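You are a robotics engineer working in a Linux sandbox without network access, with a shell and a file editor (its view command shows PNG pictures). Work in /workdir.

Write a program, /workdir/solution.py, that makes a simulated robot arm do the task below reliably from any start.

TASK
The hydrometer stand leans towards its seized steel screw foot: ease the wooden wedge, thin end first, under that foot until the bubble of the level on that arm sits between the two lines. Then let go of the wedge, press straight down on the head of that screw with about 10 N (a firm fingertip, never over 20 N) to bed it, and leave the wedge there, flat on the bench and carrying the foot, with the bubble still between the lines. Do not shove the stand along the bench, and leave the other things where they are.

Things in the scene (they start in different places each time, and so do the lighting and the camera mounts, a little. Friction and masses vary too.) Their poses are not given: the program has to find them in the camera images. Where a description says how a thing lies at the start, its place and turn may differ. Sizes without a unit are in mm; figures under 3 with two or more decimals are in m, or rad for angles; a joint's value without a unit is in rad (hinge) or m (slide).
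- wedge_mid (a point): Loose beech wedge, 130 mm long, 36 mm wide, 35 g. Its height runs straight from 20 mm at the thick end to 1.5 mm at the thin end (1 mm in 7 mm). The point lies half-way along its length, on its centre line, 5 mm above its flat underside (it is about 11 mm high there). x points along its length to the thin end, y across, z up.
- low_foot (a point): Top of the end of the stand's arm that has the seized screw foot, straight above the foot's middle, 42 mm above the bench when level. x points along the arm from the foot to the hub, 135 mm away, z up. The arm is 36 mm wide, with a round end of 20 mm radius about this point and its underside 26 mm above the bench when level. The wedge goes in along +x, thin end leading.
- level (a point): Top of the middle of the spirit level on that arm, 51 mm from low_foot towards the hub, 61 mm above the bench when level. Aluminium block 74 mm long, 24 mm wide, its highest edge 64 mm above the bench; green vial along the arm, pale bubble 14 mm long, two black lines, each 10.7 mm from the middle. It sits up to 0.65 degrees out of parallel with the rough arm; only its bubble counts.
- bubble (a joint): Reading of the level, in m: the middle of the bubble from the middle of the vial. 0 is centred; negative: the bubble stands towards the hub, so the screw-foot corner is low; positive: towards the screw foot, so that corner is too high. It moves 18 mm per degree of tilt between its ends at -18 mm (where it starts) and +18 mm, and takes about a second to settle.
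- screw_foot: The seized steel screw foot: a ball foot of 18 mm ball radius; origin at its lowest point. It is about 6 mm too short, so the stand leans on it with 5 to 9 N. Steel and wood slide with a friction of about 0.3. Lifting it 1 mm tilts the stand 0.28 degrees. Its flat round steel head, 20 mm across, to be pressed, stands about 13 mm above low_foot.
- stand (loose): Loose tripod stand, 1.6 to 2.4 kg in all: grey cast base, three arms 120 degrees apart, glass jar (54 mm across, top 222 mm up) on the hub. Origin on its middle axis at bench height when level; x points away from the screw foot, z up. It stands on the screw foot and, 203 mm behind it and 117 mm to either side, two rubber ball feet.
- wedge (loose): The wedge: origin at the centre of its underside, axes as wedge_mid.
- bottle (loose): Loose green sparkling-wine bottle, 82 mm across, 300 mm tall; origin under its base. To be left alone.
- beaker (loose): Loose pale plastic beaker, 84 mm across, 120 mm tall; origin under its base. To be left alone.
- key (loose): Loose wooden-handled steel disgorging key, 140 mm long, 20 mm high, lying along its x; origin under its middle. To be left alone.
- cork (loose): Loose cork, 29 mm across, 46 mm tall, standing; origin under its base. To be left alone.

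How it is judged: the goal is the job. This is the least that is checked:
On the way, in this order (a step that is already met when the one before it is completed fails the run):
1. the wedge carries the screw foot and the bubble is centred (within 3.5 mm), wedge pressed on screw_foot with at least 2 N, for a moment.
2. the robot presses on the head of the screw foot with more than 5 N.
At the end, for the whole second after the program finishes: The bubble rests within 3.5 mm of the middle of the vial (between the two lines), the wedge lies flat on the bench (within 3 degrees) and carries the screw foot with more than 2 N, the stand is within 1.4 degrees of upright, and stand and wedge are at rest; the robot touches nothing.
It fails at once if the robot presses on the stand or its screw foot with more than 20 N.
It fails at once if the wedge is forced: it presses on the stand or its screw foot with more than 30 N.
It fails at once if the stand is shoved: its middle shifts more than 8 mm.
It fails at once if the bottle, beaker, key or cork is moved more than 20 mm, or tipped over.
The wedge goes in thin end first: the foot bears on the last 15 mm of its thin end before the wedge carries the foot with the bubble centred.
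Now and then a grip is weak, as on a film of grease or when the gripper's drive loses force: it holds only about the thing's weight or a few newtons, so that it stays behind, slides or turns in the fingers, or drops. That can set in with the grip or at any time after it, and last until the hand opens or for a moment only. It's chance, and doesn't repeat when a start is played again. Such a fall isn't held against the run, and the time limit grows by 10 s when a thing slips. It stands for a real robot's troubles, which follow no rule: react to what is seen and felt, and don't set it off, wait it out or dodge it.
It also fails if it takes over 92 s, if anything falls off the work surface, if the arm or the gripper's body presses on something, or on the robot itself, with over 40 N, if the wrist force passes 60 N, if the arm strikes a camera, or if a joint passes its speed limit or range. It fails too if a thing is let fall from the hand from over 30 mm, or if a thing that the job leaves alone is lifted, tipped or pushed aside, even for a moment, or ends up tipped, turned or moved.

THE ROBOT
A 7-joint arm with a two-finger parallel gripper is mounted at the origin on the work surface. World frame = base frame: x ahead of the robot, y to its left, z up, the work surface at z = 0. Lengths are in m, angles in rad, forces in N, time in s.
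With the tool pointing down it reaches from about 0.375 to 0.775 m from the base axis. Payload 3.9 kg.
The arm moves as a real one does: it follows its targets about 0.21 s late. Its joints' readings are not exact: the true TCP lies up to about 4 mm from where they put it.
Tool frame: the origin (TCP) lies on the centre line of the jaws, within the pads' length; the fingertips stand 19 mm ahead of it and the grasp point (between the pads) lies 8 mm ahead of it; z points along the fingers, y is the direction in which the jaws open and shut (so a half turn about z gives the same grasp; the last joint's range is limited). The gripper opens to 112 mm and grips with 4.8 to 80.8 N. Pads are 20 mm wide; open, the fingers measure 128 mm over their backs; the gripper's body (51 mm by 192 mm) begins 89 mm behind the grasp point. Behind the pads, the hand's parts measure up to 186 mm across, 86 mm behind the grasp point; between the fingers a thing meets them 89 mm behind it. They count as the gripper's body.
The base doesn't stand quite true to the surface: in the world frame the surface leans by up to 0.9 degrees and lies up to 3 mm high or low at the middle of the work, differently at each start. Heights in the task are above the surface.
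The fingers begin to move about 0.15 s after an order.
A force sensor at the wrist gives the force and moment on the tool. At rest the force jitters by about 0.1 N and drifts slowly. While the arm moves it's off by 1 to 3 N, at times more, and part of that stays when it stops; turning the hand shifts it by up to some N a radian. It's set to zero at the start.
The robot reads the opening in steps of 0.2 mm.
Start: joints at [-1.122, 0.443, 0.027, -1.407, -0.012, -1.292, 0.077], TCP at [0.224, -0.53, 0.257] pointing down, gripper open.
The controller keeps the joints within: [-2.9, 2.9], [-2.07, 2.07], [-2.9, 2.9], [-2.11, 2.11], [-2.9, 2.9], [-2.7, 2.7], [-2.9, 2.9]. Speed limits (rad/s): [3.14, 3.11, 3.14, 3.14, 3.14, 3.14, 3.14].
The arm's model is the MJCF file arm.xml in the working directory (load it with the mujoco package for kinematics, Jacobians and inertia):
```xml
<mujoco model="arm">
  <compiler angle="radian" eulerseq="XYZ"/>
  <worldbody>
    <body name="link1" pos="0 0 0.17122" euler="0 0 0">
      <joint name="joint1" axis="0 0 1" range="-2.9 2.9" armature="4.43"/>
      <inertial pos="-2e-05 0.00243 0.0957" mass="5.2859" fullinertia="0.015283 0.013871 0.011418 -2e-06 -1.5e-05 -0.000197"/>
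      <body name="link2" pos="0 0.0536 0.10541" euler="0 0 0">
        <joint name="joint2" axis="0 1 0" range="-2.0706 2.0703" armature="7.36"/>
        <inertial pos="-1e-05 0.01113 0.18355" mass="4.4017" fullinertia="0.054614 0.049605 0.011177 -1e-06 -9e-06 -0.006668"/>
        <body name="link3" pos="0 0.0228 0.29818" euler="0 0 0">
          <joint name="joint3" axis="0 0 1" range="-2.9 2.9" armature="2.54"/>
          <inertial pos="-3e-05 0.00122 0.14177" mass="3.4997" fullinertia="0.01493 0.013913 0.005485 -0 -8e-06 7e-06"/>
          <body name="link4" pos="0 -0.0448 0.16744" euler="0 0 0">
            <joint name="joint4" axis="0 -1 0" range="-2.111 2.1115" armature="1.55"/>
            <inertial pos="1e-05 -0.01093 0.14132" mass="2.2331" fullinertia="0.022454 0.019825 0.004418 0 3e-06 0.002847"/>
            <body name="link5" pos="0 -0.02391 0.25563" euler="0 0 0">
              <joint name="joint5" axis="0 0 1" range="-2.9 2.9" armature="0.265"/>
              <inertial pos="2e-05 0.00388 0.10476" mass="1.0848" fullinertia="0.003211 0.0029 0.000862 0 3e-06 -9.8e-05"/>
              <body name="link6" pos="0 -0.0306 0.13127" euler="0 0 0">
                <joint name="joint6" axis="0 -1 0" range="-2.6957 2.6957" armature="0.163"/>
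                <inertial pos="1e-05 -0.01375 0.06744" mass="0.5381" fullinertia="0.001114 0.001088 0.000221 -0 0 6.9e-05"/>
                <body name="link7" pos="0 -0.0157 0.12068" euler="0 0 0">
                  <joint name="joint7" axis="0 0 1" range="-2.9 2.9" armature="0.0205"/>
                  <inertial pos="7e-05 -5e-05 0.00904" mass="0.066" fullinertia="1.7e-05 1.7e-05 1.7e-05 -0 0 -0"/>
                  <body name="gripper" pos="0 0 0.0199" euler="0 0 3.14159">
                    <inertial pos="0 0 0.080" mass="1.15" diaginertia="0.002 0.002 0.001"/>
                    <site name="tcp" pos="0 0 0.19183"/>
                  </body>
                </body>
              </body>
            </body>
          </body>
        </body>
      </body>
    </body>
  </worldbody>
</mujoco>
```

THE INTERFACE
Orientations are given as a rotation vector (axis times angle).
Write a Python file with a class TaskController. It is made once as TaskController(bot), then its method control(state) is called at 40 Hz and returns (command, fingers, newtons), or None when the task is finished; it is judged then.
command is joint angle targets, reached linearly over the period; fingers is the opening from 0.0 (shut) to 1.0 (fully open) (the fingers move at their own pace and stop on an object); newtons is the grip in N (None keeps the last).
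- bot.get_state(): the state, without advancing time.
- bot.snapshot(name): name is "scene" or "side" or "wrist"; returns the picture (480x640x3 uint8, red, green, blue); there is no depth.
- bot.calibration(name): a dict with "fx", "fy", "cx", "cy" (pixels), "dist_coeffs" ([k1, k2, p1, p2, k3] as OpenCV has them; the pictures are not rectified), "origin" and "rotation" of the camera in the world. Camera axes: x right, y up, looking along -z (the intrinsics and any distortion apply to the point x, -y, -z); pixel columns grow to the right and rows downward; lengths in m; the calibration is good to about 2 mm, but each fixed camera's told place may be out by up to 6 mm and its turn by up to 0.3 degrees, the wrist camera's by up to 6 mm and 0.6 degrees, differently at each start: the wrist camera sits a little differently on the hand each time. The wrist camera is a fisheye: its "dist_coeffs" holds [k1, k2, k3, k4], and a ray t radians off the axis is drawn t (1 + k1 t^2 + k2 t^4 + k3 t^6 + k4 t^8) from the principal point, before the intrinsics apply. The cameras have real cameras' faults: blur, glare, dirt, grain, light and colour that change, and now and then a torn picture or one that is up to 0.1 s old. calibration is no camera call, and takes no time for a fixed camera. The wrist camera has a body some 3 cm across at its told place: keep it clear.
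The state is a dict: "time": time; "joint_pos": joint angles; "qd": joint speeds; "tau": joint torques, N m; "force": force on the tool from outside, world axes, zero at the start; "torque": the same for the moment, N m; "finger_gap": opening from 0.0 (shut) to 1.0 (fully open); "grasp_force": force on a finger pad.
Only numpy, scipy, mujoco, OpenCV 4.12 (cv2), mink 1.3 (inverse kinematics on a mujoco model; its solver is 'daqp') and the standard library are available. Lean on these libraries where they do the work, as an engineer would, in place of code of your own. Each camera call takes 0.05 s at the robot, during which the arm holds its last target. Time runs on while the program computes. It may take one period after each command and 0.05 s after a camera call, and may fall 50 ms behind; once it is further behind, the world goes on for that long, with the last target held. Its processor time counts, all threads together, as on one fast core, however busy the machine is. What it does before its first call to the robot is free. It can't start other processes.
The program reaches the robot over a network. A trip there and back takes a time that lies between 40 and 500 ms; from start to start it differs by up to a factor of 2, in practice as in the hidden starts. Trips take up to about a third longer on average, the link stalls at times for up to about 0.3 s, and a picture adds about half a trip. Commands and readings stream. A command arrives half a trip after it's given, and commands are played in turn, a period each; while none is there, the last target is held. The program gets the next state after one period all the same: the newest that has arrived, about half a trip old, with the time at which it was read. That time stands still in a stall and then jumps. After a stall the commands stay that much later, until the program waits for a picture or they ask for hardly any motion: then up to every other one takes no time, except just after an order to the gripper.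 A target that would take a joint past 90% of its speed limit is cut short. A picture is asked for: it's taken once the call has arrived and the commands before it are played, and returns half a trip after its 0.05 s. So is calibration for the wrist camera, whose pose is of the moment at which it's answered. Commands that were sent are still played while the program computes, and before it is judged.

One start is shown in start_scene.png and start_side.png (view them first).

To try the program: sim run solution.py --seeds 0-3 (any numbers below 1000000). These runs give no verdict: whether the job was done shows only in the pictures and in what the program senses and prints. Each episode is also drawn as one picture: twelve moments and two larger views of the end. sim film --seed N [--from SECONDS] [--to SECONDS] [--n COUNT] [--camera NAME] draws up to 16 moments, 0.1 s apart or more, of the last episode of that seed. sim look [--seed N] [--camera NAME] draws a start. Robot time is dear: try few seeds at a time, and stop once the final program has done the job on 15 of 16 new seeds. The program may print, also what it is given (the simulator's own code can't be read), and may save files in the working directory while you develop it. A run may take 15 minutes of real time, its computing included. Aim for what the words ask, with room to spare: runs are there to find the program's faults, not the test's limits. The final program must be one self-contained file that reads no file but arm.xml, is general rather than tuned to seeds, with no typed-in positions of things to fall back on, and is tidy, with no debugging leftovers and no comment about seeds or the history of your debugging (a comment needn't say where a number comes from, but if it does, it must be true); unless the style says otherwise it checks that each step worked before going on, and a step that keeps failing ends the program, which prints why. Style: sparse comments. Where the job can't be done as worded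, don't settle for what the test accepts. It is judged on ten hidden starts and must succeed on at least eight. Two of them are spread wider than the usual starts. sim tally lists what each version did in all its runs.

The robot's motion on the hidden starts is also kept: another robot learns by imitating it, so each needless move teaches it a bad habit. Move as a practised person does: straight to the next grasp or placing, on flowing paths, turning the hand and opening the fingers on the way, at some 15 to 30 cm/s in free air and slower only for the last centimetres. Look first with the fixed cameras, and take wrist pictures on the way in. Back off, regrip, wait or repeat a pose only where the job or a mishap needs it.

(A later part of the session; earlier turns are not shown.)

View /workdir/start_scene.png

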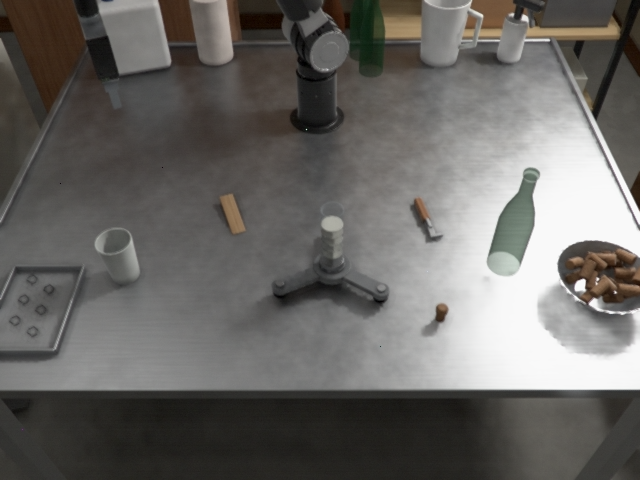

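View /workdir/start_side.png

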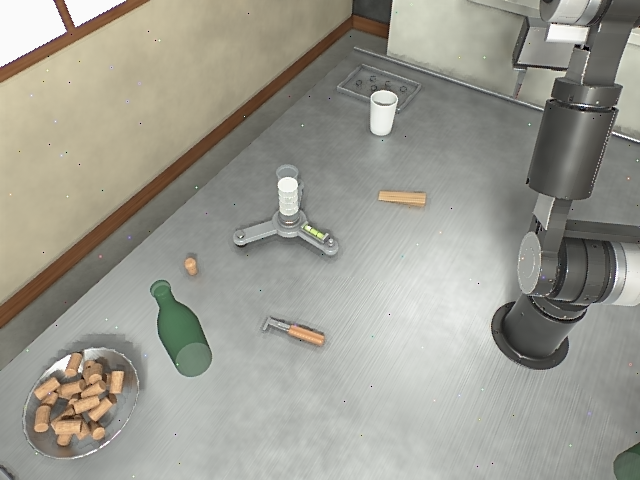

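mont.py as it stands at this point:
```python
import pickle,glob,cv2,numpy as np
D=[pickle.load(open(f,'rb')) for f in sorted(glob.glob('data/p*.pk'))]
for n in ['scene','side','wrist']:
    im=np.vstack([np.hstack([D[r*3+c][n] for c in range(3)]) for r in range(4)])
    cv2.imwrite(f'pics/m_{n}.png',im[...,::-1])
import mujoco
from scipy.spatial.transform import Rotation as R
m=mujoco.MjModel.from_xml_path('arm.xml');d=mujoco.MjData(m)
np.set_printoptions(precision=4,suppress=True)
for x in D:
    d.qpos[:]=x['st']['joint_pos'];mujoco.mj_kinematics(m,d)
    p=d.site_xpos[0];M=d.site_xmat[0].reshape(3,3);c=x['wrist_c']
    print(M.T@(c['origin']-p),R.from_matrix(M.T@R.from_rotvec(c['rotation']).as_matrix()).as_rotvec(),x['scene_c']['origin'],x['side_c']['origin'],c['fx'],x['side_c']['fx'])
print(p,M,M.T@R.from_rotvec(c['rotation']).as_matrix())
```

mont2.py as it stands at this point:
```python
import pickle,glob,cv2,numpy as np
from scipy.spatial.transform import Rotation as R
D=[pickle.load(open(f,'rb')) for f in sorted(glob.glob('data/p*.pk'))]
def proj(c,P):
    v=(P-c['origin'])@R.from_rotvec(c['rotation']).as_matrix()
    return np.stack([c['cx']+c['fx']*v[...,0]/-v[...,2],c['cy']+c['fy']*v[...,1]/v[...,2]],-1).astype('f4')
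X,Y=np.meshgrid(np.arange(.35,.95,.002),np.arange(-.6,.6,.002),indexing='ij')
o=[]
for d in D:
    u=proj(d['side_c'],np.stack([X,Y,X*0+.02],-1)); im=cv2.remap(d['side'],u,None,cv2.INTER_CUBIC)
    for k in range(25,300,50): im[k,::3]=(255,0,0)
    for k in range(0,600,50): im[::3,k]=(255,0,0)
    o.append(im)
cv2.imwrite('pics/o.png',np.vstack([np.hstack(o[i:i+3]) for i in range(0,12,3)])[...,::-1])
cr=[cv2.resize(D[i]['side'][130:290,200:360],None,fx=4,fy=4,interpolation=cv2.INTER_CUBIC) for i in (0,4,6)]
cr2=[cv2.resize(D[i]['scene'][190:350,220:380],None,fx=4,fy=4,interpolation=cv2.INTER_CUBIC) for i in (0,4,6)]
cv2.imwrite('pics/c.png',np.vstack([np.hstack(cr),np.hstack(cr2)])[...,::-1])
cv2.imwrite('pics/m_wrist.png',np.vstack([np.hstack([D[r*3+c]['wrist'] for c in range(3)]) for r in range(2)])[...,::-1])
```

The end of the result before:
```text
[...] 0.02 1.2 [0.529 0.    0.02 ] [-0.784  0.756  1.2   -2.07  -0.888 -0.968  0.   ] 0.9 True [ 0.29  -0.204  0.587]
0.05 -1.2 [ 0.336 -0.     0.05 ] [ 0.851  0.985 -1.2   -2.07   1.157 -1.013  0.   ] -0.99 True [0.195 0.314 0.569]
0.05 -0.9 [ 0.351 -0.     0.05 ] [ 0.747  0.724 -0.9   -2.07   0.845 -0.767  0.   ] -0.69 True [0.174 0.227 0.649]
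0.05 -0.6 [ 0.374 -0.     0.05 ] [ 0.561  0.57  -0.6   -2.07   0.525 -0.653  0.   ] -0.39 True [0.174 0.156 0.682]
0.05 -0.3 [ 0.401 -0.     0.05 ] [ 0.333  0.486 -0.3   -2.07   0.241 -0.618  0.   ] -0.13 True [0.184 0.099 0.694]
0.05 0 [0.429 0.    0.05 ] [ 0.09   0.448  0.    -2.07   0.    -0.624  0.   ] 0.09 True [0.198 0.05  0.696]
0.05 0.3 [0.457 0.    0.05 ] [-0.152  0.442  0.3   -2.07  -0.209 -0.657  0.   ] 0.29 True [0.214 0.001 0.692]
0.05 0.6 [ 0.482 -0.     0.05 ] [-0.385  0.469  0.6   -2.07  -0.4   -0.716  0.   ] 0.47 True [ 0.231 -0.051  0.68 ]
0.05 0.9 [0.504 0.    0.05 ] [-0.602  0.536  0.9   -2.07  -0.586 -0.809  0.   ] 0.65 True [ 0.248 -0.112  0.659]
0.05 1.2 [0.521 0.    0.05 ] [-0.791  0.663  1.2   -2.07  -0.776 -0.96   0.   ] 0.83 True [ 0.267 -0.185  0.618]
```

```bash
cd /workdir; cat > vis.py <<'E'
import cv2
import numpy as np
from scipy.optimize import least_squares
from scipy.spatial.transform import Rotation

cv2.setNumThreads(1)

WEDGE_LENGTH, WEDGE_WIDTH, WEDGE_THICK, WEDGE_THIN = 0.130, 0.036, 0.020, 0.0015
ARM_LENGTH, ARM_TOP, LEVEL_AT, LEVEL_TOP = 0.135, 0.042, 0.051, 0.061


def heading(yaw):
    return np.array([np.cos(yaw), np.sin(yaw), 0.0])


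def turn(yaw, pitch=0.0):
    c, s, cp, sp = np.cos(yaw), np.sin(yaw), np.cos(pitch), np.sin(pitch)
    return np.array([[c * cp, -s, c * sp], [s * cp, c, s * sp], [-sp, 0.0, cp]])


def wrap(angle):
    return (angle + np.pi) % (2 * np.pi) - np.pi


class View:
    """A picture with the camera that took it."""

    def __init__(self, image, lens, origin, axes, fisheye=False):
        self.image = cv2.medianBlur(image, 3).astype(np.float32)
        self.lens, self.origin, self.axes, self.fisheye = lens, np.array(origin), axes, fisheye

    def project(self, points):
        v = (points - self.origin) @ self.axes * [1, -1, -1]
        k = self.lens["dist_coeffs"]
        if self.fisheye:
            r = np.hypot(v[..., 0], v[..., 1]) + 1e-12
            t = np.arctan2(r, v[..., 2])
            scale = t * np.polyval([*k[3::-1], 1], t * t) / r
        else:
            scale = 1 / v[..., 2]
        return v[..., :2] * scale[..., None] * [self.lens["fx"], self.lens["fy"]] + [self.lens["cx"], self.lens["cy"]]

    def sample(self, points, layer=None):
        pixels = self.project(points).astype(np.float32)
        return cv2.remap(self.image if layer is None else layer, pixels, None, cv2.INTER_LINEAR, borderMode=cv2.BORDER_REPLICATE)

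    def sees(self, points, margin=2):
        pixels = self.project(points)
        return np.all((pixels >= margin) & (pixels <= np.array([639, 479]) - margin), axis=-1)


def plan_grid(xs, ys, z):
    x, y = np.meshgrid(xs, ys, indexing="ij")
    return np.stack([x, y, np.full_like(x, z)], -1)


def balanced(plan, size):
    """Colours as shares of the brightness, with the bench's own tint taken out."""
    small = cv2.resize(plan, None, fx=0.25, fy=0.25, interpolation=cv2.INTER_AREA).astype(np.uint8)
    bench = cv2.resize(cv2.medianBlur(small, size), plan.shape[1::-1]).astype(np.float32) + 4
    tint = cv2.GaussianBlur(bench / bench.mean(2, keepdims=True), (0, 0), 6)
    plan = cv2.GaussianBlur(plan, (0, 0), 1) / tint
    return plan / (plan.mean(2, keepdims=True) + 10)


BENCH_STEP = 0.0025
BENCH_X, BENCH_Y = np.arange(0.15, 0.92, BENCH_STEP), np.arange(-0.62, 0.62, BENCH_STEP)


def wooden_blobs(view):
    """(centre, yaw, length, width) of each wood-coloured thing on the bench."""
    grid = plan_grid(BENCH_X, BENCH_Y, 0.008)
    colour = balanced(view.sample(grid), 21)
    warm = (colour[..., 0] - colour[..., 2]) * (colour[..., 0] > colour[..., 1] - 0.03) * view.sees(grid)
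    count, labels, stats, _ = cv2.connectedComponentsWithStats((warm > 0.11).astype(np.uint8))
    blobs = []
    for i in np.flatnonzero(stats[1:, cv2.CC_STAT_AREA] > 60) + 1:
        inside = labels == i
        points = grid[inside & (warm > 0.45 * np.percentile(warm[inside], 70))][:, :2]
        spread, axes = np.linalg.eigh(np.cov(points.T))
        width, length = np.sqrt(12 * spread)
        if len(points) * BENCH_STEP ** 2 > 0.8 * width * length:
            blobs.append((points.mean(0), np.arctan2(axes[1, 1], axes[0, 1]), length, width))
    return blobs


def wedge_corners(pose):
    x, y, z, yaw, pitch = pose
    half, side = WEDGE_LENGTH / 2, WEDGE_WIDTH / 2
    profile = [(-half, 0), (-half, WEDGE_THICK), (half, WEDGE_THIN), (half, 0)]
    return np.array([(a, b, c) for a, c in profile for b in (-side, side)]) @ turn(yaw, pitch).T + [x, y, z]


def fit_wedge(view, pose, slack, reaches, hidden=None):
    """Fit the wedge's outline to the colour edges; slack is how far each of the pose's terms may be off."""
    image = cv2.GaussianBlur(view.image, (0, 0), 0.8)
    tint = np.median(image[::8, ::8].reshape(-1, 3) / (image[::8, ::8].mean(2).reshape(-1, 1) + 1), 0)
    image = image / tint
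    warm = (image[..., 0] - image[..., 2]) / (image.mean(2) + 20)
    guess, pose, slack = np.array(pose, float), np.array(pose, float), np.array(slack)
    for reach in reaches:
        corners = wedge_corners(pose)
        pixels = view.project(corners)
        hull = cv2.convexHull(pixels.astype(np.float32), returnPoints=False).ravel()
        mix, normals = [], []
        for a, b in zip(hull, np.roll(hull, -1)):
            edge = pixels[b] - pixels[a]
            length = np.linalg.norm(edge)
            for t in np.linspace(0.12, 0.88, min(int(length / 2.5), 30)):
                mix.append((1 - t) * np.eye(8)[a] + t * np.eye(8)[b])
                normals.append(np.array([edge[1], -edge[0]]) / length)
        mix, normals = np.array(mix), np.array(normals)
        at = view.project(mix @ corners)
        steps = np.arange(-reach - 1, reach + 1.01, 0.25)
        probes = (at[:, None] + steps[:, None] * normals[:, None]).astype(np.float32)
        profile = cv2.remap(warm, probes, None, cv2.INTER_CUBIC, borderMode=cv2.BORDER_REPLICATE)
        drop = profile[:, :-8] - profile[:, 8:]
        usable = view.sees(mix @ corners)
        if hidden is not None:
            usable &= ~cv2.remap(hidden, probes, None, cv2.INTER_NEAREST).any(1)
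        found = usable & (drop.max(1) > 0.04)
        if found.sum() < 12:
            return pose, 0.0, np.inf
        edge = at + steps[4:-4][drop.argmax(1), None] * normals

        def misfit(step):
            gaps = ((view.project(mix @ wedge_corners(guess + step * slack)) - edge) * normals).sum(1)
            return np.r_[gaps[found], step]

        fit = least_squares(misfit, (pose - guess) / slack, loss="soft_l1", f_scale=0.7, max_nfev=8)
        pose = guess + fit.x * slack
    gaps = np.abs(fit.fun[:-5])
    return pose, (gaps < 2).sum() / usable.sum(), np.mean(np.minimum(gaps, 2) ** 2)


def find_wedge(views):
    """Pose of the wedge from the fixed cameras, and the other wooden things' blobs."""
    blobs = [wooden_blobs(view) for view in views]
    odd = lambda blob: np.hypot((blob[2] - 0.132) / 0.02, (blob[3] - 0.042) / 0.012)
    best = min((blob for seen in blobs for blob in seen), key=odd, default=None)
    if best is None or odd(best) > 1.5:
        return None
    fits = []
    for yaw in (best[1], best[1] + np.pi):
        fits.append([])
        for view, seen in zip(views, blobs):
            for blob in seen:
                if np.linalg.norm(blob[0] - best[0]) < 0.035 and odd(blob) < 1.5:
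                    fits[-1].append(fit_wedge(view, [*blob[0], 0, yaw, 0], [0.02, 0.02, 1e-4, 0.2, 1e-4], (4, 2.5)))
    print([[round(f[2],2) for f in g] for g in fits], [np.round(odd(b),1) for s in blobs for b in s])
    fits = min(fits, key=lambda group: sum(fit[2] for fit in group))
    print(np.round([f[0] for f in fits],3).tolist())
    return np.mean([fit[0] for fit in fits], 0)


def tripod_outline():
    """Points and normals on the top edges of the three arms, about the hub."""
    points, normals = [], []
    for yaw in (np.pi, np.pi / 3, -np.pi / 3):
        local = [((x, 0.018 * s, 0), (0, s, 0)) for x in np.arange(0.05, 0.13, 0.005) for s in (-1, 1)]
        local += [(0.02 * heading(a) + [ARM_LENGTH, 0, 0], heading(a)) for a in np.linspace(-1.5, 1.5, 13)]
        points += [turn(yaw) @ p for p, _ in local]
        normals += [turn(yaw) @ n for _, n in local]
    return np.array(points), np.array(normals)


def edge_layers(plan, blur):
    """Doubled-angle edge directions, with strong and faint edges made alike."""
    grey = cv2.GaussianBlur(np.log(plan.mean(2) + 15), (0, 0), blur)
    gx, gy = cv2.Sobel(grey, cv2.CV_32F, 0, 1), cv2.Sobel(grey, cv2.CV_32F, 1, 0)
    power = gx * gx + gy * gy
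    return np.dstack([gx * gx - gy * gy, 2 * gx * gy]) / (power + 6 * np.median(power) + 1e-3)[..., None]


def edge_match(layers, points, normals, step):
    """How well an outline fits the edges with its origin at each cell."""
    cells = np.rint(points[:, :2] / step).astype(int)
    pad = np.abs(cells).max()
    weights = np.c_[normals[:, 0] ** 2 - normals[:, 1] ** 2, 2 * normals[:, 0] * normals[:, 1]].astype(np.float32)
    rows, cols = layers.shape[:2]
    a, b = np.pad(layers.transpose(2, 0, 1), ((0, 0), (pad, pad), (pad, pad))).copy()
    score = np.zeros((rows, cols), np.float32)
    for (i, j), (u, v) in zip(cells + pad, weights):
        score += u * a[i:i + rows, j:j + cols] + v * b[i:i + rows, j:j + cols]
    return score / len(points)


def find_stand(views):
    """(x, y, yaw) of the screw foot from the fixed cameras: the green vial, then the tripod's outline around it."""
    grid = plan_grid(BENCH_X, BENCH_Y, LEVEL_TOP - 0.006)
    best = None
    for view in views:
        r, g, b = balanced(view.sample(grid), 21).transpose(2, 0, 1)
        lime = np.clip(g - b - 2 * np.abs(g - r - 0.15 * (g - b)), 0, None) * view.sees(grid)
        lime = cv2.GaussianBlur(lime, (0, 0), 3) - 2 * cv2.GaussianBlur(lime, (0, 0), 12)
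        if best is None or lime.max() > best[0]:
            best = lime.max(), grid[np.unravel_index(lime.argmax(), lime.shape)]
    print(best)
    return best
E
cat > t1.py <<'E'
import pickle,glob,time
from vis import *
D=[pickle.load(open(f,'rb')) for f in sorted(glob.glob('data/p*.pk'))]
def V(d,n): c=d[n+'_c']; return View(d[n],c,c['origin'],Rotation.from_rotvec(c['rotation']).as_matrix(),n=='wrist')
if __name__=='__main__':
  for d in D:
    vs=[V(d,'scene'),V(d,'side')]
    t=time.process_time();w=find_wedge(vs);t1=time.process_time();find_stand(vs);print('  ',t1-t,time.process_time()-t1)
E
python t1.py
```

```text
[[np.float64(1.99), np.float64(1.98)], [np.float64(0.61), np.float64(1.14)]] [np.float64(2.7), np.float64(0.6), np.float64(5.9), np.float64(4.2), np.float64(2.5), np.float64(0.9), np.float64(4.3)]
[[0.557, -0.221, 0.0, 5.928, 0.0], [0.561, -0.222, 0.0, 5.961, -0.0]]
(np.float32(0.15191603), array([0.5975, 0.0075, 0.055 ]))
   0.14623578599999998 0.07254035799999992
[[np.float64(1.87), np.float64(1.33)], [np.float64(0.21), np.float64(0.45)]] [np.float64(0.6), np.float64(2.8), np.float64(4.4), np.float64(0.3), np.float64(2.7), np.float64(1.1), np.float64(4.3), np.float64(5.2)]
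[[0.486, -0.333, 0.0, 5.626, 0.0], [0.493, -0.327, 0.0, 5.626, 0.0]]
(np.float32(0.16173573), array([ 0.57  , -0.0375,  0.055 ]))
   0.13850686299999992 0.06883929700000002
[[np.float64(1.59), np.float64(1.03)], [np.float64(0.39), np.float64(0.24)]] [np.float64(2.7), np.float64(0.9), np.float64(4.1), np.float64(2.5), np.float64(0.2), np.float64(3.0), np.float64(4.4), np.float64(3.7)]
[[0.547, 0.276, 0.0, 0.276, 0.0], [0.542, 0.276, 0.0, 0.3, -0.0]]
(np.float32(0.14584294), array([0.505, 0.05 , 0.055]))
   0.12022139600000004 0.06125889299999998
[[np.float64(1.83)], [np.float64(0.98)]] [np.float64(2.7), np.float64(0.9), np.float64(4.3), np.float64(2.7), np.float64(2.0), np.float64(1.3), np.float64(4.1)]
[[0.511, -0.315, 0.0, 0.104, 0.0]]
(np.float32(0.11859549), array([ 0.6175, -0.0225,  0.055 ]))
   0.10046372800000003 0.06618833599999996
[[np.float64(1.39), np.float64(2.26)], [np.float64(0.78), np.float64(1.94)]] [np.float64(2.5), np.float64(0.9), np.float64(5.7), np.float64(4.3), np.float64(2.1), np.float64(0.5), np.float64(0.7), np.float64(5.3), np.float64(4.2)]
[[0.582, 0.27, 0.0, 0.003, 0.0], [0.594, 0.269, 0.0, 0.053, -0.0]]
(np.float32(0.14270961), array([ 0.615 , -0.0375,  0.055 ]))
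   0.12040971599999994 0.06615515499999991
[[np.float64(1.42), np.float64(1.75)], [np.float64(0.21), np.float64(1.28)]] [np.float64(0.9), np.float64(2.9), np.float64(5.5), np.float64(4.7), np.float64(1.3), np.float64(2.5), np.float64(1.2), np.float64(4.2), np.float64(5.4)]
[[0.441, -0.242, 0.0, 0.697, 0.0], [0.442, -0.243, 0.0, 0.682, 0.0]]
(np.float32(0.15889385), array([0.5575, 0.0775, 0.055 ]))
   0.13086268999999984 0.06951599700000033
[[np.float64(1.62)], [np.float64(0.77)]] [np.float64(1.0), np.float64(2.7), np.float64(4.2), np.float64(2.8), np.float64(4.7)]
[[0.401, -0.301, 0.0, 6.025, 0.0]]
(np.float32(0.058818035), array([0.7375, 0.3075, 0.055 ]))
   0.09359794700000013 0.06535240500000006
[[np.float64(1.76), np.float64(1.5)], [np.float64(0.67), np.float64(0.9)]] [np.float64(3.0), np.float64(0.8), np.float64(4.4), np.float64(2.5), np.float64(0.1), np.float64(4.5), np.float64(0.8), np.float64(4.2), np.float64(5.3)]
[[0.523, 0.203, 0.0, 5.79, 0.0], [0.537, 0.197, 0.0, 5.844, -0.0]]
(np.float32(0.040679924), array([0.5075, 0.095 , 0.055 ]))
   0.1389180040000002 0.06937022699999984
[[np.float64(2.04), np.float64(1.57)], [np.float64(1.12), np.float64(0.51)]] [np.float64(1.0), np.float64(2.8), np.float64(4.2), np.float64(0.2), np.float64(2.4), np.float64(1.1), np.float64(4.4)]
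[[0.415, 0.214, 0.0, 5.763, 0.0], [0.412, 0.211, 0.0, 5.801, 0.0]]
(np.float32(0.15563291), array([ 0.575 , -0.0375,  0.055 ]))
   0.12256747799999967 0.06391333500000007
[[np.float64(1.6), np.float64(1.29)], [np.float64(0.36), np.float64(0.42)]] [np.float64(0.9), np.float64(3.0), np.float64(5.9), np.float64(5.4), np.float64(4.2), np.float64(1.0), np.float64(2.7), np.float64(3.9), np.float64(4.3), np.float64(1.2), np.float64(4.8)]
[[0.457, -0.233, 0.0, 0.003, 0.0], [0.447, -0.239, 0.0, 0.028, -0.0]]
(np.float32(0.14664078), array([0.52 , 0.135, 0.055]))
   0.12589649800000036 0.06458691500000002
[[np.float64(1.65), np.float64(1.5)], [np.float64(0.19), np.float64(0.28)]] [np.float64(2.6), np.float64(0.5), np.float64(5.7), np.float64(4.4), np.float64(2.8), np.float64(0.4), np.float64(3.8), np.float64(4.2)]
[[0.52, -0.325, 0.0, 5.452, -0.0], [0.52, -0.315, 0.0, 5.485, 0.0]]
(np.float32(0.124615304), array([0.535, 0.075, 0.055]))
   0.12426473799999993 0.06434946499999983
[[np.float64(1.63)], [np.float64(0.96)]] [np.float64(2.9), np.float64(0.9), np.float64(5.8), np.float64(5.3), np.float64(4.4), np.float64(2.5), np.float64(4.3), np.float64(5.4)]
[[0.479, 0.185, 0.0, 6.278, 0.0]]
(np.float32(0.15550229), array([ 0.5  , -0.02 ,  0.055]))
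   0.09641915700000014 0.06529683499999983
```

```bash
cd /workdir; python - <<'E'
s=open('vis.py').read()
s=s[:s.index('def edge_layers')]+'''def edge_field(plan, blur):
    """Edge directions as doubled-angle complex numbers, strong and faint edges made alike."""
    grey = cv2.GaussianBlur(np.log(plan.mean(2) + 15), (0, 0), blur)
    slope = cv2.Sobel(grey, cv2.CV_32F, 0, 1) + 1j * cv2.Sobel(grey, cv2.CV_32F, 1, 0)
    power = np.abs(slope) ** 2
    return slope ** 2 / (power + 6 * np.median(power) + 1e-3)


def outline_spectrum(points, normals, step, shape):
    stencil = np.zeros(shape, np.complex64)
    np.add.at(stencil, tuple(np.rint(points[:, :2] / step).astype(int).T), (normals[:, 0] + 1j * normals[:, 1]) ** 2)
    return np.conj(fft.fft2(stencil / len(points)))


SPECTRUM_SHAPE = (384, 512)
TRIPOD_YAWS = np.radians(np.arange(-60, 60, 3))
TRIPODS = [outline_spectrum(*(part @ turn(yaw).T for part in tripod_outline()), BENCH_STEP, SPECTRUM_SHAPE) for yaw in TRIPOD_YAWS]


def limeness(view, points):
    r, g, b = np.moveaxis(view.sample(points), -1, 0)
    return (g - 0.25 * r - 0.75 * b) / (g + 20)


def find_stand(views):
    """(x, y, yaw) of the screw foot from the fixed cameras: the tripod's outline, then the arm with the green vial."""
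    grid = plan_grid(BENCH_X, BENCH_Y, ARM_TOP - 0.003)
    rows, cols = grid.shape[:2]
    scores = []
    for view in views:
        spectrum = fft.fft2(edge_field(view.sample(grid), 0.8) * view.sees(grid), SPECTRUM_SHAPE)
        scores.append(np.array([fft.ifft2(spectrum * tripod).real[:rows, :cols] for tripod in TRIPODS]))
    slack = np.ones((7, 7), np.uint8)
    both = np.array([sum(cv2.dilate(score[k], slack) for score in scores) for k in range(len(TRIPODS))])
    k, i, j = np.unravel_index(both.argmax(), both.shape)
    near = np.s_[max(i - 4, 0):i + 5, max(j - 4, 0):j + 5]
    hubs = [grid[near].reshape(-1, 3)[score[k][near].argmax()] for score in scores]
    yaws = TRIPOD_YAWS[k] + np.array([0, 2, -2]) * np.pi / 3
    patch = plan_grid(np.arange(-0.02, 0.021, 0.002) + LEVEL_AT - ARM_LENGTH, np.arange(-0.016, 0.017, 0.002), 0.014)
    lime = np.zeros(3)
    for view, hub in zip(views, hubs):
        for n, yaw in enumerate(yaws):
            across = limeness(view, patch @ turn(yaw).T + hub).mean(0)
            lime[n] += across.max() - across.min()
    yaw = yaws[lime.argmax()]
    rest=both.copy();rest[:,max(i-15,0):i+15,max(j-15,0):j+15]=0
    print('stand',both.max().round(2),rest.max().round(2),lime.round(2),np.round(hubs[0]-hubs[1],4),np.degrees(yaw).round())
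    return np.r_[(np.mean(hubs, 0) - ARM_LENGTH * heading(yaw))[:2], yaw]
'''
s=s.replace('from scipy.optimize','from scipy import fft\nfrom scipy.optimize')
s=s.replace("    print([[round(f[2],2) for f in g] for g in fits], [np.round(odd(b),1) for s in blobs for b in s])\n","    print([[round(float(f[2]),2) for f in g] for g in fits], [np.round(b[2:],3).tolist() for s in blobs for b in s if odd(b)<3])\n")
open('vis.py','w').write(s)
E
cat > t1.py <<'E'
import pickle,glob,time
from vis import *
D=[pickle.load(open(f,'rb')) for f in sorted(glob.glob('data/p*.pk'))]
def V(d,n): c=d[n+'_c']; return View(d[n],c,c['origin'],Rotation.from_rotvec(c['rotation']).as_matrix(),n=='wrist')
if __name__=='__main__':
  o=[];W=[]
  for d in D:
    vs=[V(d,'scene'),V(d,'side')]
    t=time.process_time();w=find_wedge(vs);t1=time.process_time();s=find_stand(vs);print('  ',s.round(3),t1-t,time.process_time()-t1)
    for v in vs:
        P=tripod_outline()[0]@turn(s[2]).T+[s[0],s[1],.039]+.135*heading(s[2])
        c=v.project(P).mean(0).astype(int)-[75,70]
        im=cv2.resize(v.image[c[1]:c[1]+130,c[0]:c[0]+150].astype('u1'),None,fx=2,fy=2)
        for p in v.project(P): cv2.circle(im,tuple(((p-c)*2+.5).round().astype(int).tolist()),0,(255,0,0))
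        o.append(im)
    col=balanced(vs[1].sample(plan_grid(BENCH_X,BENCH_Y,.008)),21);W.append(np.clip(np.dstack([col[...,0]-col[...,2],col[...,0]-col[...,1],col[...,0]*0])*600+60,0,255).astype('u1'))
  cv2.imwrite('pics/o.png',np.vstack([np.hstack(o[i:i+6]) for i in range(0,24,6)])[...,::-1])
  cv2.imwrite('pics/c.png',np.vstack([np.hstack(W[i:i+3]) for i in range(0,12,3)])[...,::-1])
E
python t1.py
```

View /workdir/pics/o.png

View /workdir/pics/c.png

```text
[[1.99, 1.98], [0.61, 1.14]] [[0.084, 0.028], [0.142, 0.046], [0.085, 0.031], [0.132, 0.052]]
[[0.557, -0.221, 0.0, 5.928, 0.0], [0.561, -0.222, 0.0, 5.961, -0.0]]
stand 1.21 0.89 [0.22 0.02 0.02] [-0.01    0.0025  0.    ] -3.0
   [ 0.55   0.003 -0.052] 0.13294023999999993 0.2912136620000001
[[1.87, 1.33], [0.21, 0.45]] [[0.141, 0.048], [0.082, 0.028], [0.129, 0.045], [0.087, 0.025], [0.11, 0.041]]
[[0.486, -0.333, 0.0, 5.626, 0.0], [0.493, -0.327, 0.0, 5.626, 0.0]]
stand 1.07 0.83 [0.35 0.04 0.02] [ 0.    -0.005  0.   ] -12.0
   [ 0.518 -0.024 -0.209] 0.11000054200000009 0.18186221899999988
[[1.59, 1.03], [0.39, 0.24]] [[0.086, 0.025], [0.149, 0.044], [0.082, 0.037], [0.129, 0.044], [0.073, 0.041]]
[[0.547, 0.276, 0.0, 0.276, 0.0], [0.542, 0.276, 0.0, 0.3, -0.0]]
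stand 1.19 0.79 [0.44 0.04 0.04] [ 0.01  -0.015  0.   ] 21.0
   [0.466 0.037 0.367] 0.11251763300000017 0.17422587700000003
[[1.83], [0.98]] [[0.081, 0.032], [0.15, 0.045], [0.082, 0.029], [0.134, 0.066], [0.158, 0.044]]
[[0.511, -0.315, 0.0, 0.104, 0.0]]
stand 1.08 0.92 [0.35 0.04 0.05] [0.    0.005 0.   ] 18.0
   [ 0.584 -0.034  0.314] 0.08715453400000017 0.18051220899999976
[[1.39, 2.26], [0.78, 1.94]] [[0.084, 0.033], [0.15, 0.041], [0.09, 0.039], [0.129, 0.048], [0.146, 0.041]]
[[0.582, 0.27, 0.0, 0.003, 0.0], [0.594, 0.269, 0.0, 0.053, -0.0]]
stand 1.2 0.79 [0.41 0.06 0.04] [-0.0025 -0.015   0.    ] -18.0
   [ 0.578 -0.021 -0.314] 0.10514515100000033 0.17335128599999994
[[1.42, 1.75], [0.21, 1.28]] [[0.15, 0.043], [0.08, 0.026], [0.135, 0.058], [0.085, 0.034], [0.108, 0.04]]
[[0.441, -0.242, 0.0, 0.697, 0.0], [0.442, -0.243, 0.0, 0.682, 0.0]]
stand 1.18 0.9 [0.22 0.03 0.05] [-0.0125 -0.0075  0.    ] 0.0
   [0.519 0.071 0.   ] 0.1170878150000001 0.17951604900000007
[[1.62], [0.77]] [[0.149, 0.048], [0.082, 0.029], [0.083, 0.027]]
[[0.401, -0.301, 0.0, 6.025, 0.0]]
stand 1.14 0.8 [0.15 0.05 0.04] [ 0.0025 -0.01    0.    ] -9.0
   [ 0.538 -0.014 -0.157] 0.07874745000000027 0.1732913169999999
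[[1.76, 1.5], [0.67, 0.9]] [[0.081, 0.024], [0.147, 0.043], [0.082, 0.041], [0.131, 0.043], [0.117, 0.041]]
[[0.523, 0.203, 0.0, 5.79, 0.0], [0.537, 0.197, 0.0, 5.844, -0.0]]
stand 1.25 0.84 [0.18 0.03 0.03] [-0.01  0.    0.  ] -12.0
   [ 0.468  0.111 -0.209] 0.11248825300000043 0.21370546199999962
[[2.04, 1.57], [1.12, 0.51]] [[0.152, 0.046], [0.083, 0.026], [0.128, 0.043], [0.084, 0.041], [0.147, 0.033]]
[[0.415, 0.214, 0.0, 5.763, 0.0], [0.412, 0.211, 0.0, 5.801, 0.0]]
stand 1.14 0.84 [0.42 0.05 0.04] [ 0.0125 -0.005   0.    ] -15.0
   [ 0.533 -0.025 -0.262] 0.11098964199999983 0.17855229900000014
[[1.6, 1.29], [0.36, 0.42]] [[0.149, 0.041], [0.128, 0.054], [0.084, 0.028], [0.111, 0.048]]
[[0.457, -0.233, 0.0, 0.003, 0.0], [0.447, -0.239, 0.0, 0.028, -0.0]]
stand 1.13 0.9 [0.47 0.04 0.04] [0.0125 0.     0.    ] 33.0
   [0.476 0.114 0.576] 0.10006137900000045 0.1759814069999992
[[1.65, 1.5], [0.19, 0.28]] [[0.084, 0.03], [0.132, 0.048], [0.081, 0.028], [0.124, 0.043]]
[[0.52, -0.325, 0.0, 5.452, -0.0], [0.52, -0.315, 0.0, 5.485, 0.0]]
stand 1.27 0.9 [0.23 0.02 0.05] [ 0.005 -0.01   0.   ] 9.0
   [0.494 0.069 0.157] 0.11113136200000007 0.17065486600000046
[[1.63], [0.96]] [[0.083, 0.025], [0.15, 0.043], [0.082, 0.04]]
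[[0.479, 0.185, 0.0, 6.278, 0.0]]
stand 1.07 0.84 [0.46 0.02 0.01] [-0.0025 -0.005   0.    ] -36.0
   [ 0.46   0.002 -0.628] 0.0792290910000002 0.18532997099999982
```

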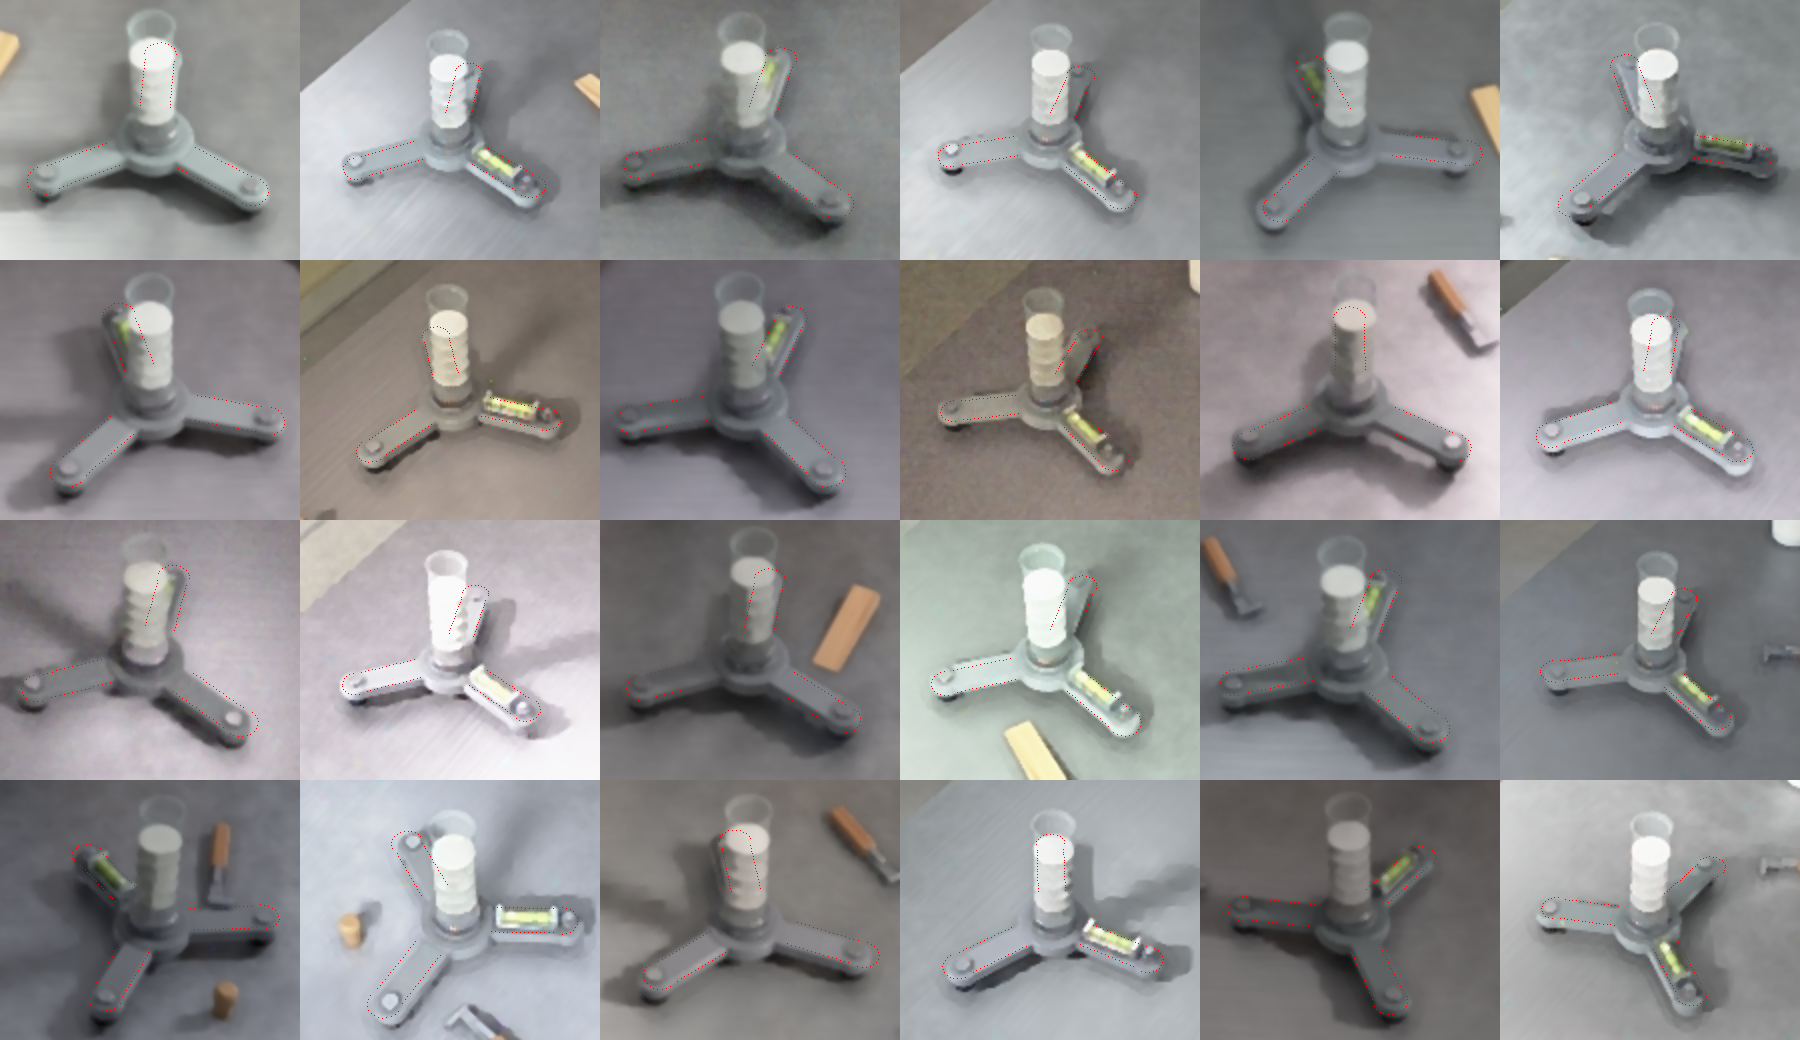

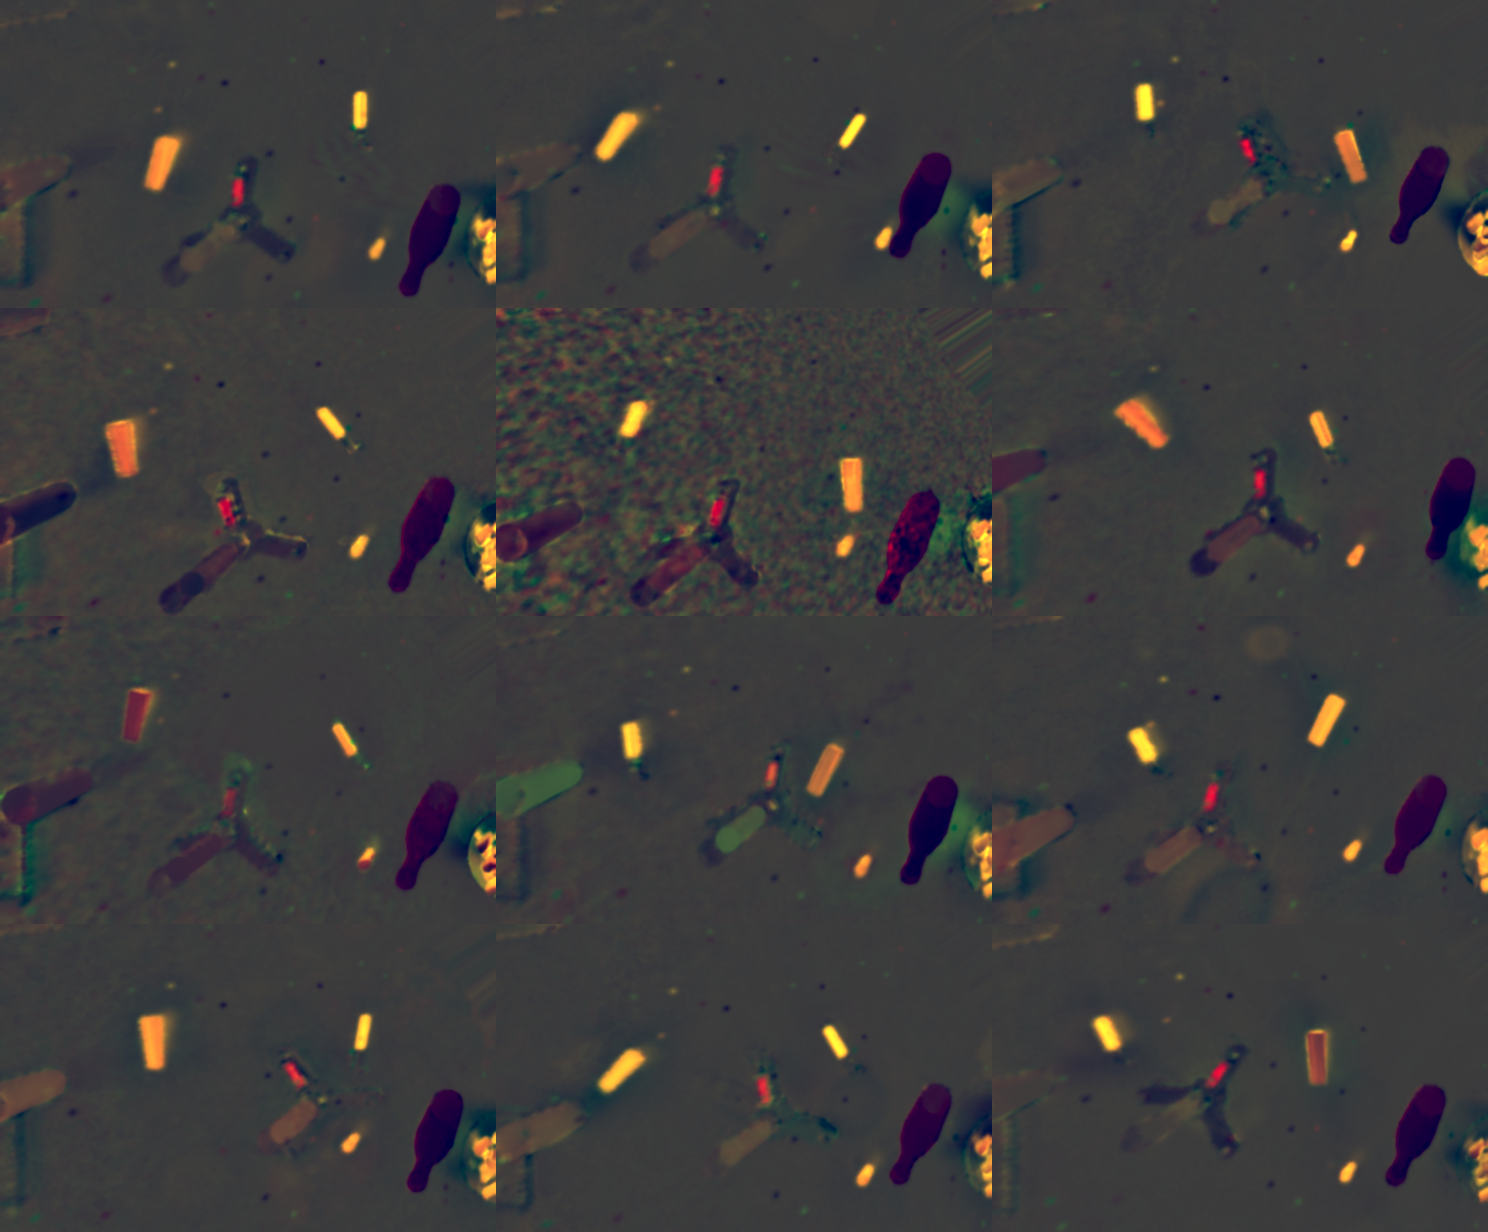

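```bash
cd /workdir; cat > ex1_tail.py <<'E'

import mink, mujoco, pickle, time
DT=0.025
DOWN=np.diag([1.0,-1.0,-1.0])
class Arm:
    def __init__(self):
        self.model = mujoco.MjModel.from_xml_path("arm.xml")
        self.data = mujoco.MjData(self.model)
        self.config = mink.Configuration(self.model)
        self.tool = mink.FrameTask("tcp", "site", 1.0, 0.3)
        self.elbow = mink.PostureTask(self.model, [0, 0, 0.05, 0, 0, 0, 0])
        self.limits = [mink.ConfigurationLimit(self.model, min_distance_from_limits=0.03)]
    def forward(self, q):
        self.data.qpos[:] = q
        mujoco.mj_kinematics(self.model, self.data)
        return self.data.site_xpos[0].copy(), self.data.site_xmat[0].reshape(3, 3).copy()
    def solve(self, q, pose, rounds=3):
        self.config.update(q)
        self.tool.set_target(mink.SE3.from_rotation_and_translation(mink.SO3.from_matrix(turn(pose[3], pose[4]) @ DOWN), pose[:3]))
        self.elbow.set_target(np.full(7, pose[5]))
        for _ in range(rounds):
            self.config.integrate_inplace(mink.solve_ik(self.config, [self.tool, self.elbow], 1.0, "daqp", 1e-6, limits=self.limits), 1.0)
        return self.config.q
class TaskController:
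    def __init__(s,bot):
        s.bot=bot;s.arm=Arm();s.g=s.job();s.fing=1;s.N=None;s.log=[];s.pics=[];s.tag=''
    def control(s,st):
        s.st=st
        try: next(s.g)
        except StopIteration:
            pickle.dump((s.log,s.pics),open(f'/workdir/data/e{time.time_ns()}.pk','wb'));return None
        s.log.append((s.tag,st,s.pose.copy(),s.arm.forward(st['joint_pos'])[0]))
        return s.q,s.fing,s.N
    def set(s,p): s.pose=np.array(p,float);s.q=s.arm.solve(s.q,s.pose)
    def move(s,p,T):
        a=s.pose.copy();n=int(T/DT)
        for i in range(1,n+1):
            u=i/n;s.set(a+(np.array(p)-a)*u**3*(10-15*u+6*u*u));yield
    def wait(s,T):
        for i in range(int(T/DT)): yield
    def look(s,n):
        im=s.bot.snapshot(n);st=s.bot.get_state();c=s.bot.calibration(n);s.pics.append((s.tag,n,im,c,st))
        return View(im,c,c['origin'],Rotation.from_rotvec(c['rotation']).as_matrix(),n=='wrist')
    def touch(s,lim,v,far):
        f0=s.st['force'].copy();z=s.pose[2]
        while s.st['force'][2]-f0[2]<lim and s.pose[2]>z-far:
            s.set(s.pose-[0,0,v*DT,0,0,0]);yield
    def job(s):
        s.q=s.st['joint_pos'].copy();p,M=s.arm.forward(s.q);s.pose=np.r_[p,np.arctan2(M[1,0],M[0,0]),0,s.q[2]]
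        vs=[s.look('scene'),s.look('side')];w=find_wedge(vs);f=find_stand(vs);w[3]=wrap(w[3]);sw=-.8
        g=w[:3]-.015*heading(w[3]);s.fing=.6
        s.tag='hover';yield from s.move([g[0],g[1],.10,w[3],0,sw],2.5);yield from s.wait(.4)
        v=s.look('wrist');w2=fit_wedge(v,w,[.02,.02,.003,.2,1e-4],(25,8,3));print(w,w2);w=w2[0];g=w[:3]-.015*heading(w[3])
        s.tag='down';yield from s.move([g[0],g[1],.032,w[3],0,sw],1);yield from s.wait(.4)
        s.tag='touch';yield from s.touch(3,.008,.03);yield from s.wait(1)
        z=s.arm.forward(s.st['joint_pos'])[0][2];print('touch',z,s.pose[2],s.st['force'])
        s.tag='grip';yield from s.move(np.r_[s.pose[:2],z+.002,s.pose[3:]],.3);s.fing=0;s.N=25;yield from s.wait(1.2);s.look('wrist')
        s.tag='lift';yield from s.move(s.pose+[0,0,.02,0,0,0],.6)
        g=np.r_[f[:2],0]-.115*heading(f[2]);yield from s.move([g[0],g[1],z+.022,f[2],0,sw],2);yield from s.wait(.4);s.look('wrist')
        yield from s.move(s.pose-[0,0,.01,0,0,0],.5);yield from s.wait(.4)
        s.tag='touch2';yield from s.touch(2,.005,.03);yield from s.wait(1);s.look('wrist')
        for k in range(9):
            s.tag=f'push{k}';yield from s.move(s.pose+np.r_[.008*heading(f[2]),0,0,0],.8);yield from s.wait(.8);s.look('wrist')
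        s.look('side')
        s.tag='open';s.fing=.5;yield from s.wait(1.5);s.look('wrist')
        s.tag='up';yield from s.move(s.pose+[0,0,.07,0,0,0],1);s.fing=0;yield from s.wait(.4);s.look('wrist')
        yield from s.move(np.r_[f[:2]-.0*heading(f[2])[:2],s.pose[2:]],1);yield from s.wait(.4);s.look('wrist');s.look('side');s.look('scene')
        s.tag='touch3';yield from s.touch(3,.005,.03);yield from s.wait(1);s.look('wrist')
        yield from s.move(s.pose+[0,0,.03,0,0,0],1)
E
cat vis.py ex1_tail.py > ex1.py; sim run ex1.py --seeds 2
```

```text
seed 2: stopped at 18.40 s: the force at the wrist passed 60 N (18.4 s, 0.42 s of it while the program computed)
  peaks (forces smoothed over 0.04 s; joint_speed as a share of its limit): {'wrist_N': 60.1, 'joint_speed': 0.32}
  printed:
    [[1.99, 1.98], [0.61, 1.14]] [[0.084, 0.028], [0.142, 0.046], [0.085, 0.031], [0.132, 0.052]]
    [[0.557, -0.221, 0.0, 5.928, 0.0], [0.561, -0.222, 0.0, 5.961, -0.0]]
    stand 1.21 0.89 [0.22 0.02 0.02] [-0.01    0.0025  0.    ] -3.0
    [ 5.59201150e-01 -2.21057002e-01  1.63051265e-06 -3.38748392e-01
     -2.91409427e-08] (array([ 5.53075423e-01, -2.29283818e-01, -2.51332905e-03, -3.64112535e-01,
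           -9.29260178e-07]), np.float64(0.9905660377358491), np.float64(0.466621936231235))
    touch 0.013133461946707142 0.011000000000000086 [-5.4749838   4.86263211 20.99244472]
seed 2 drawn, picture: /workdir/pics/film_13_2.png
1 run
```

View /workdir/pics/film_13_2.png

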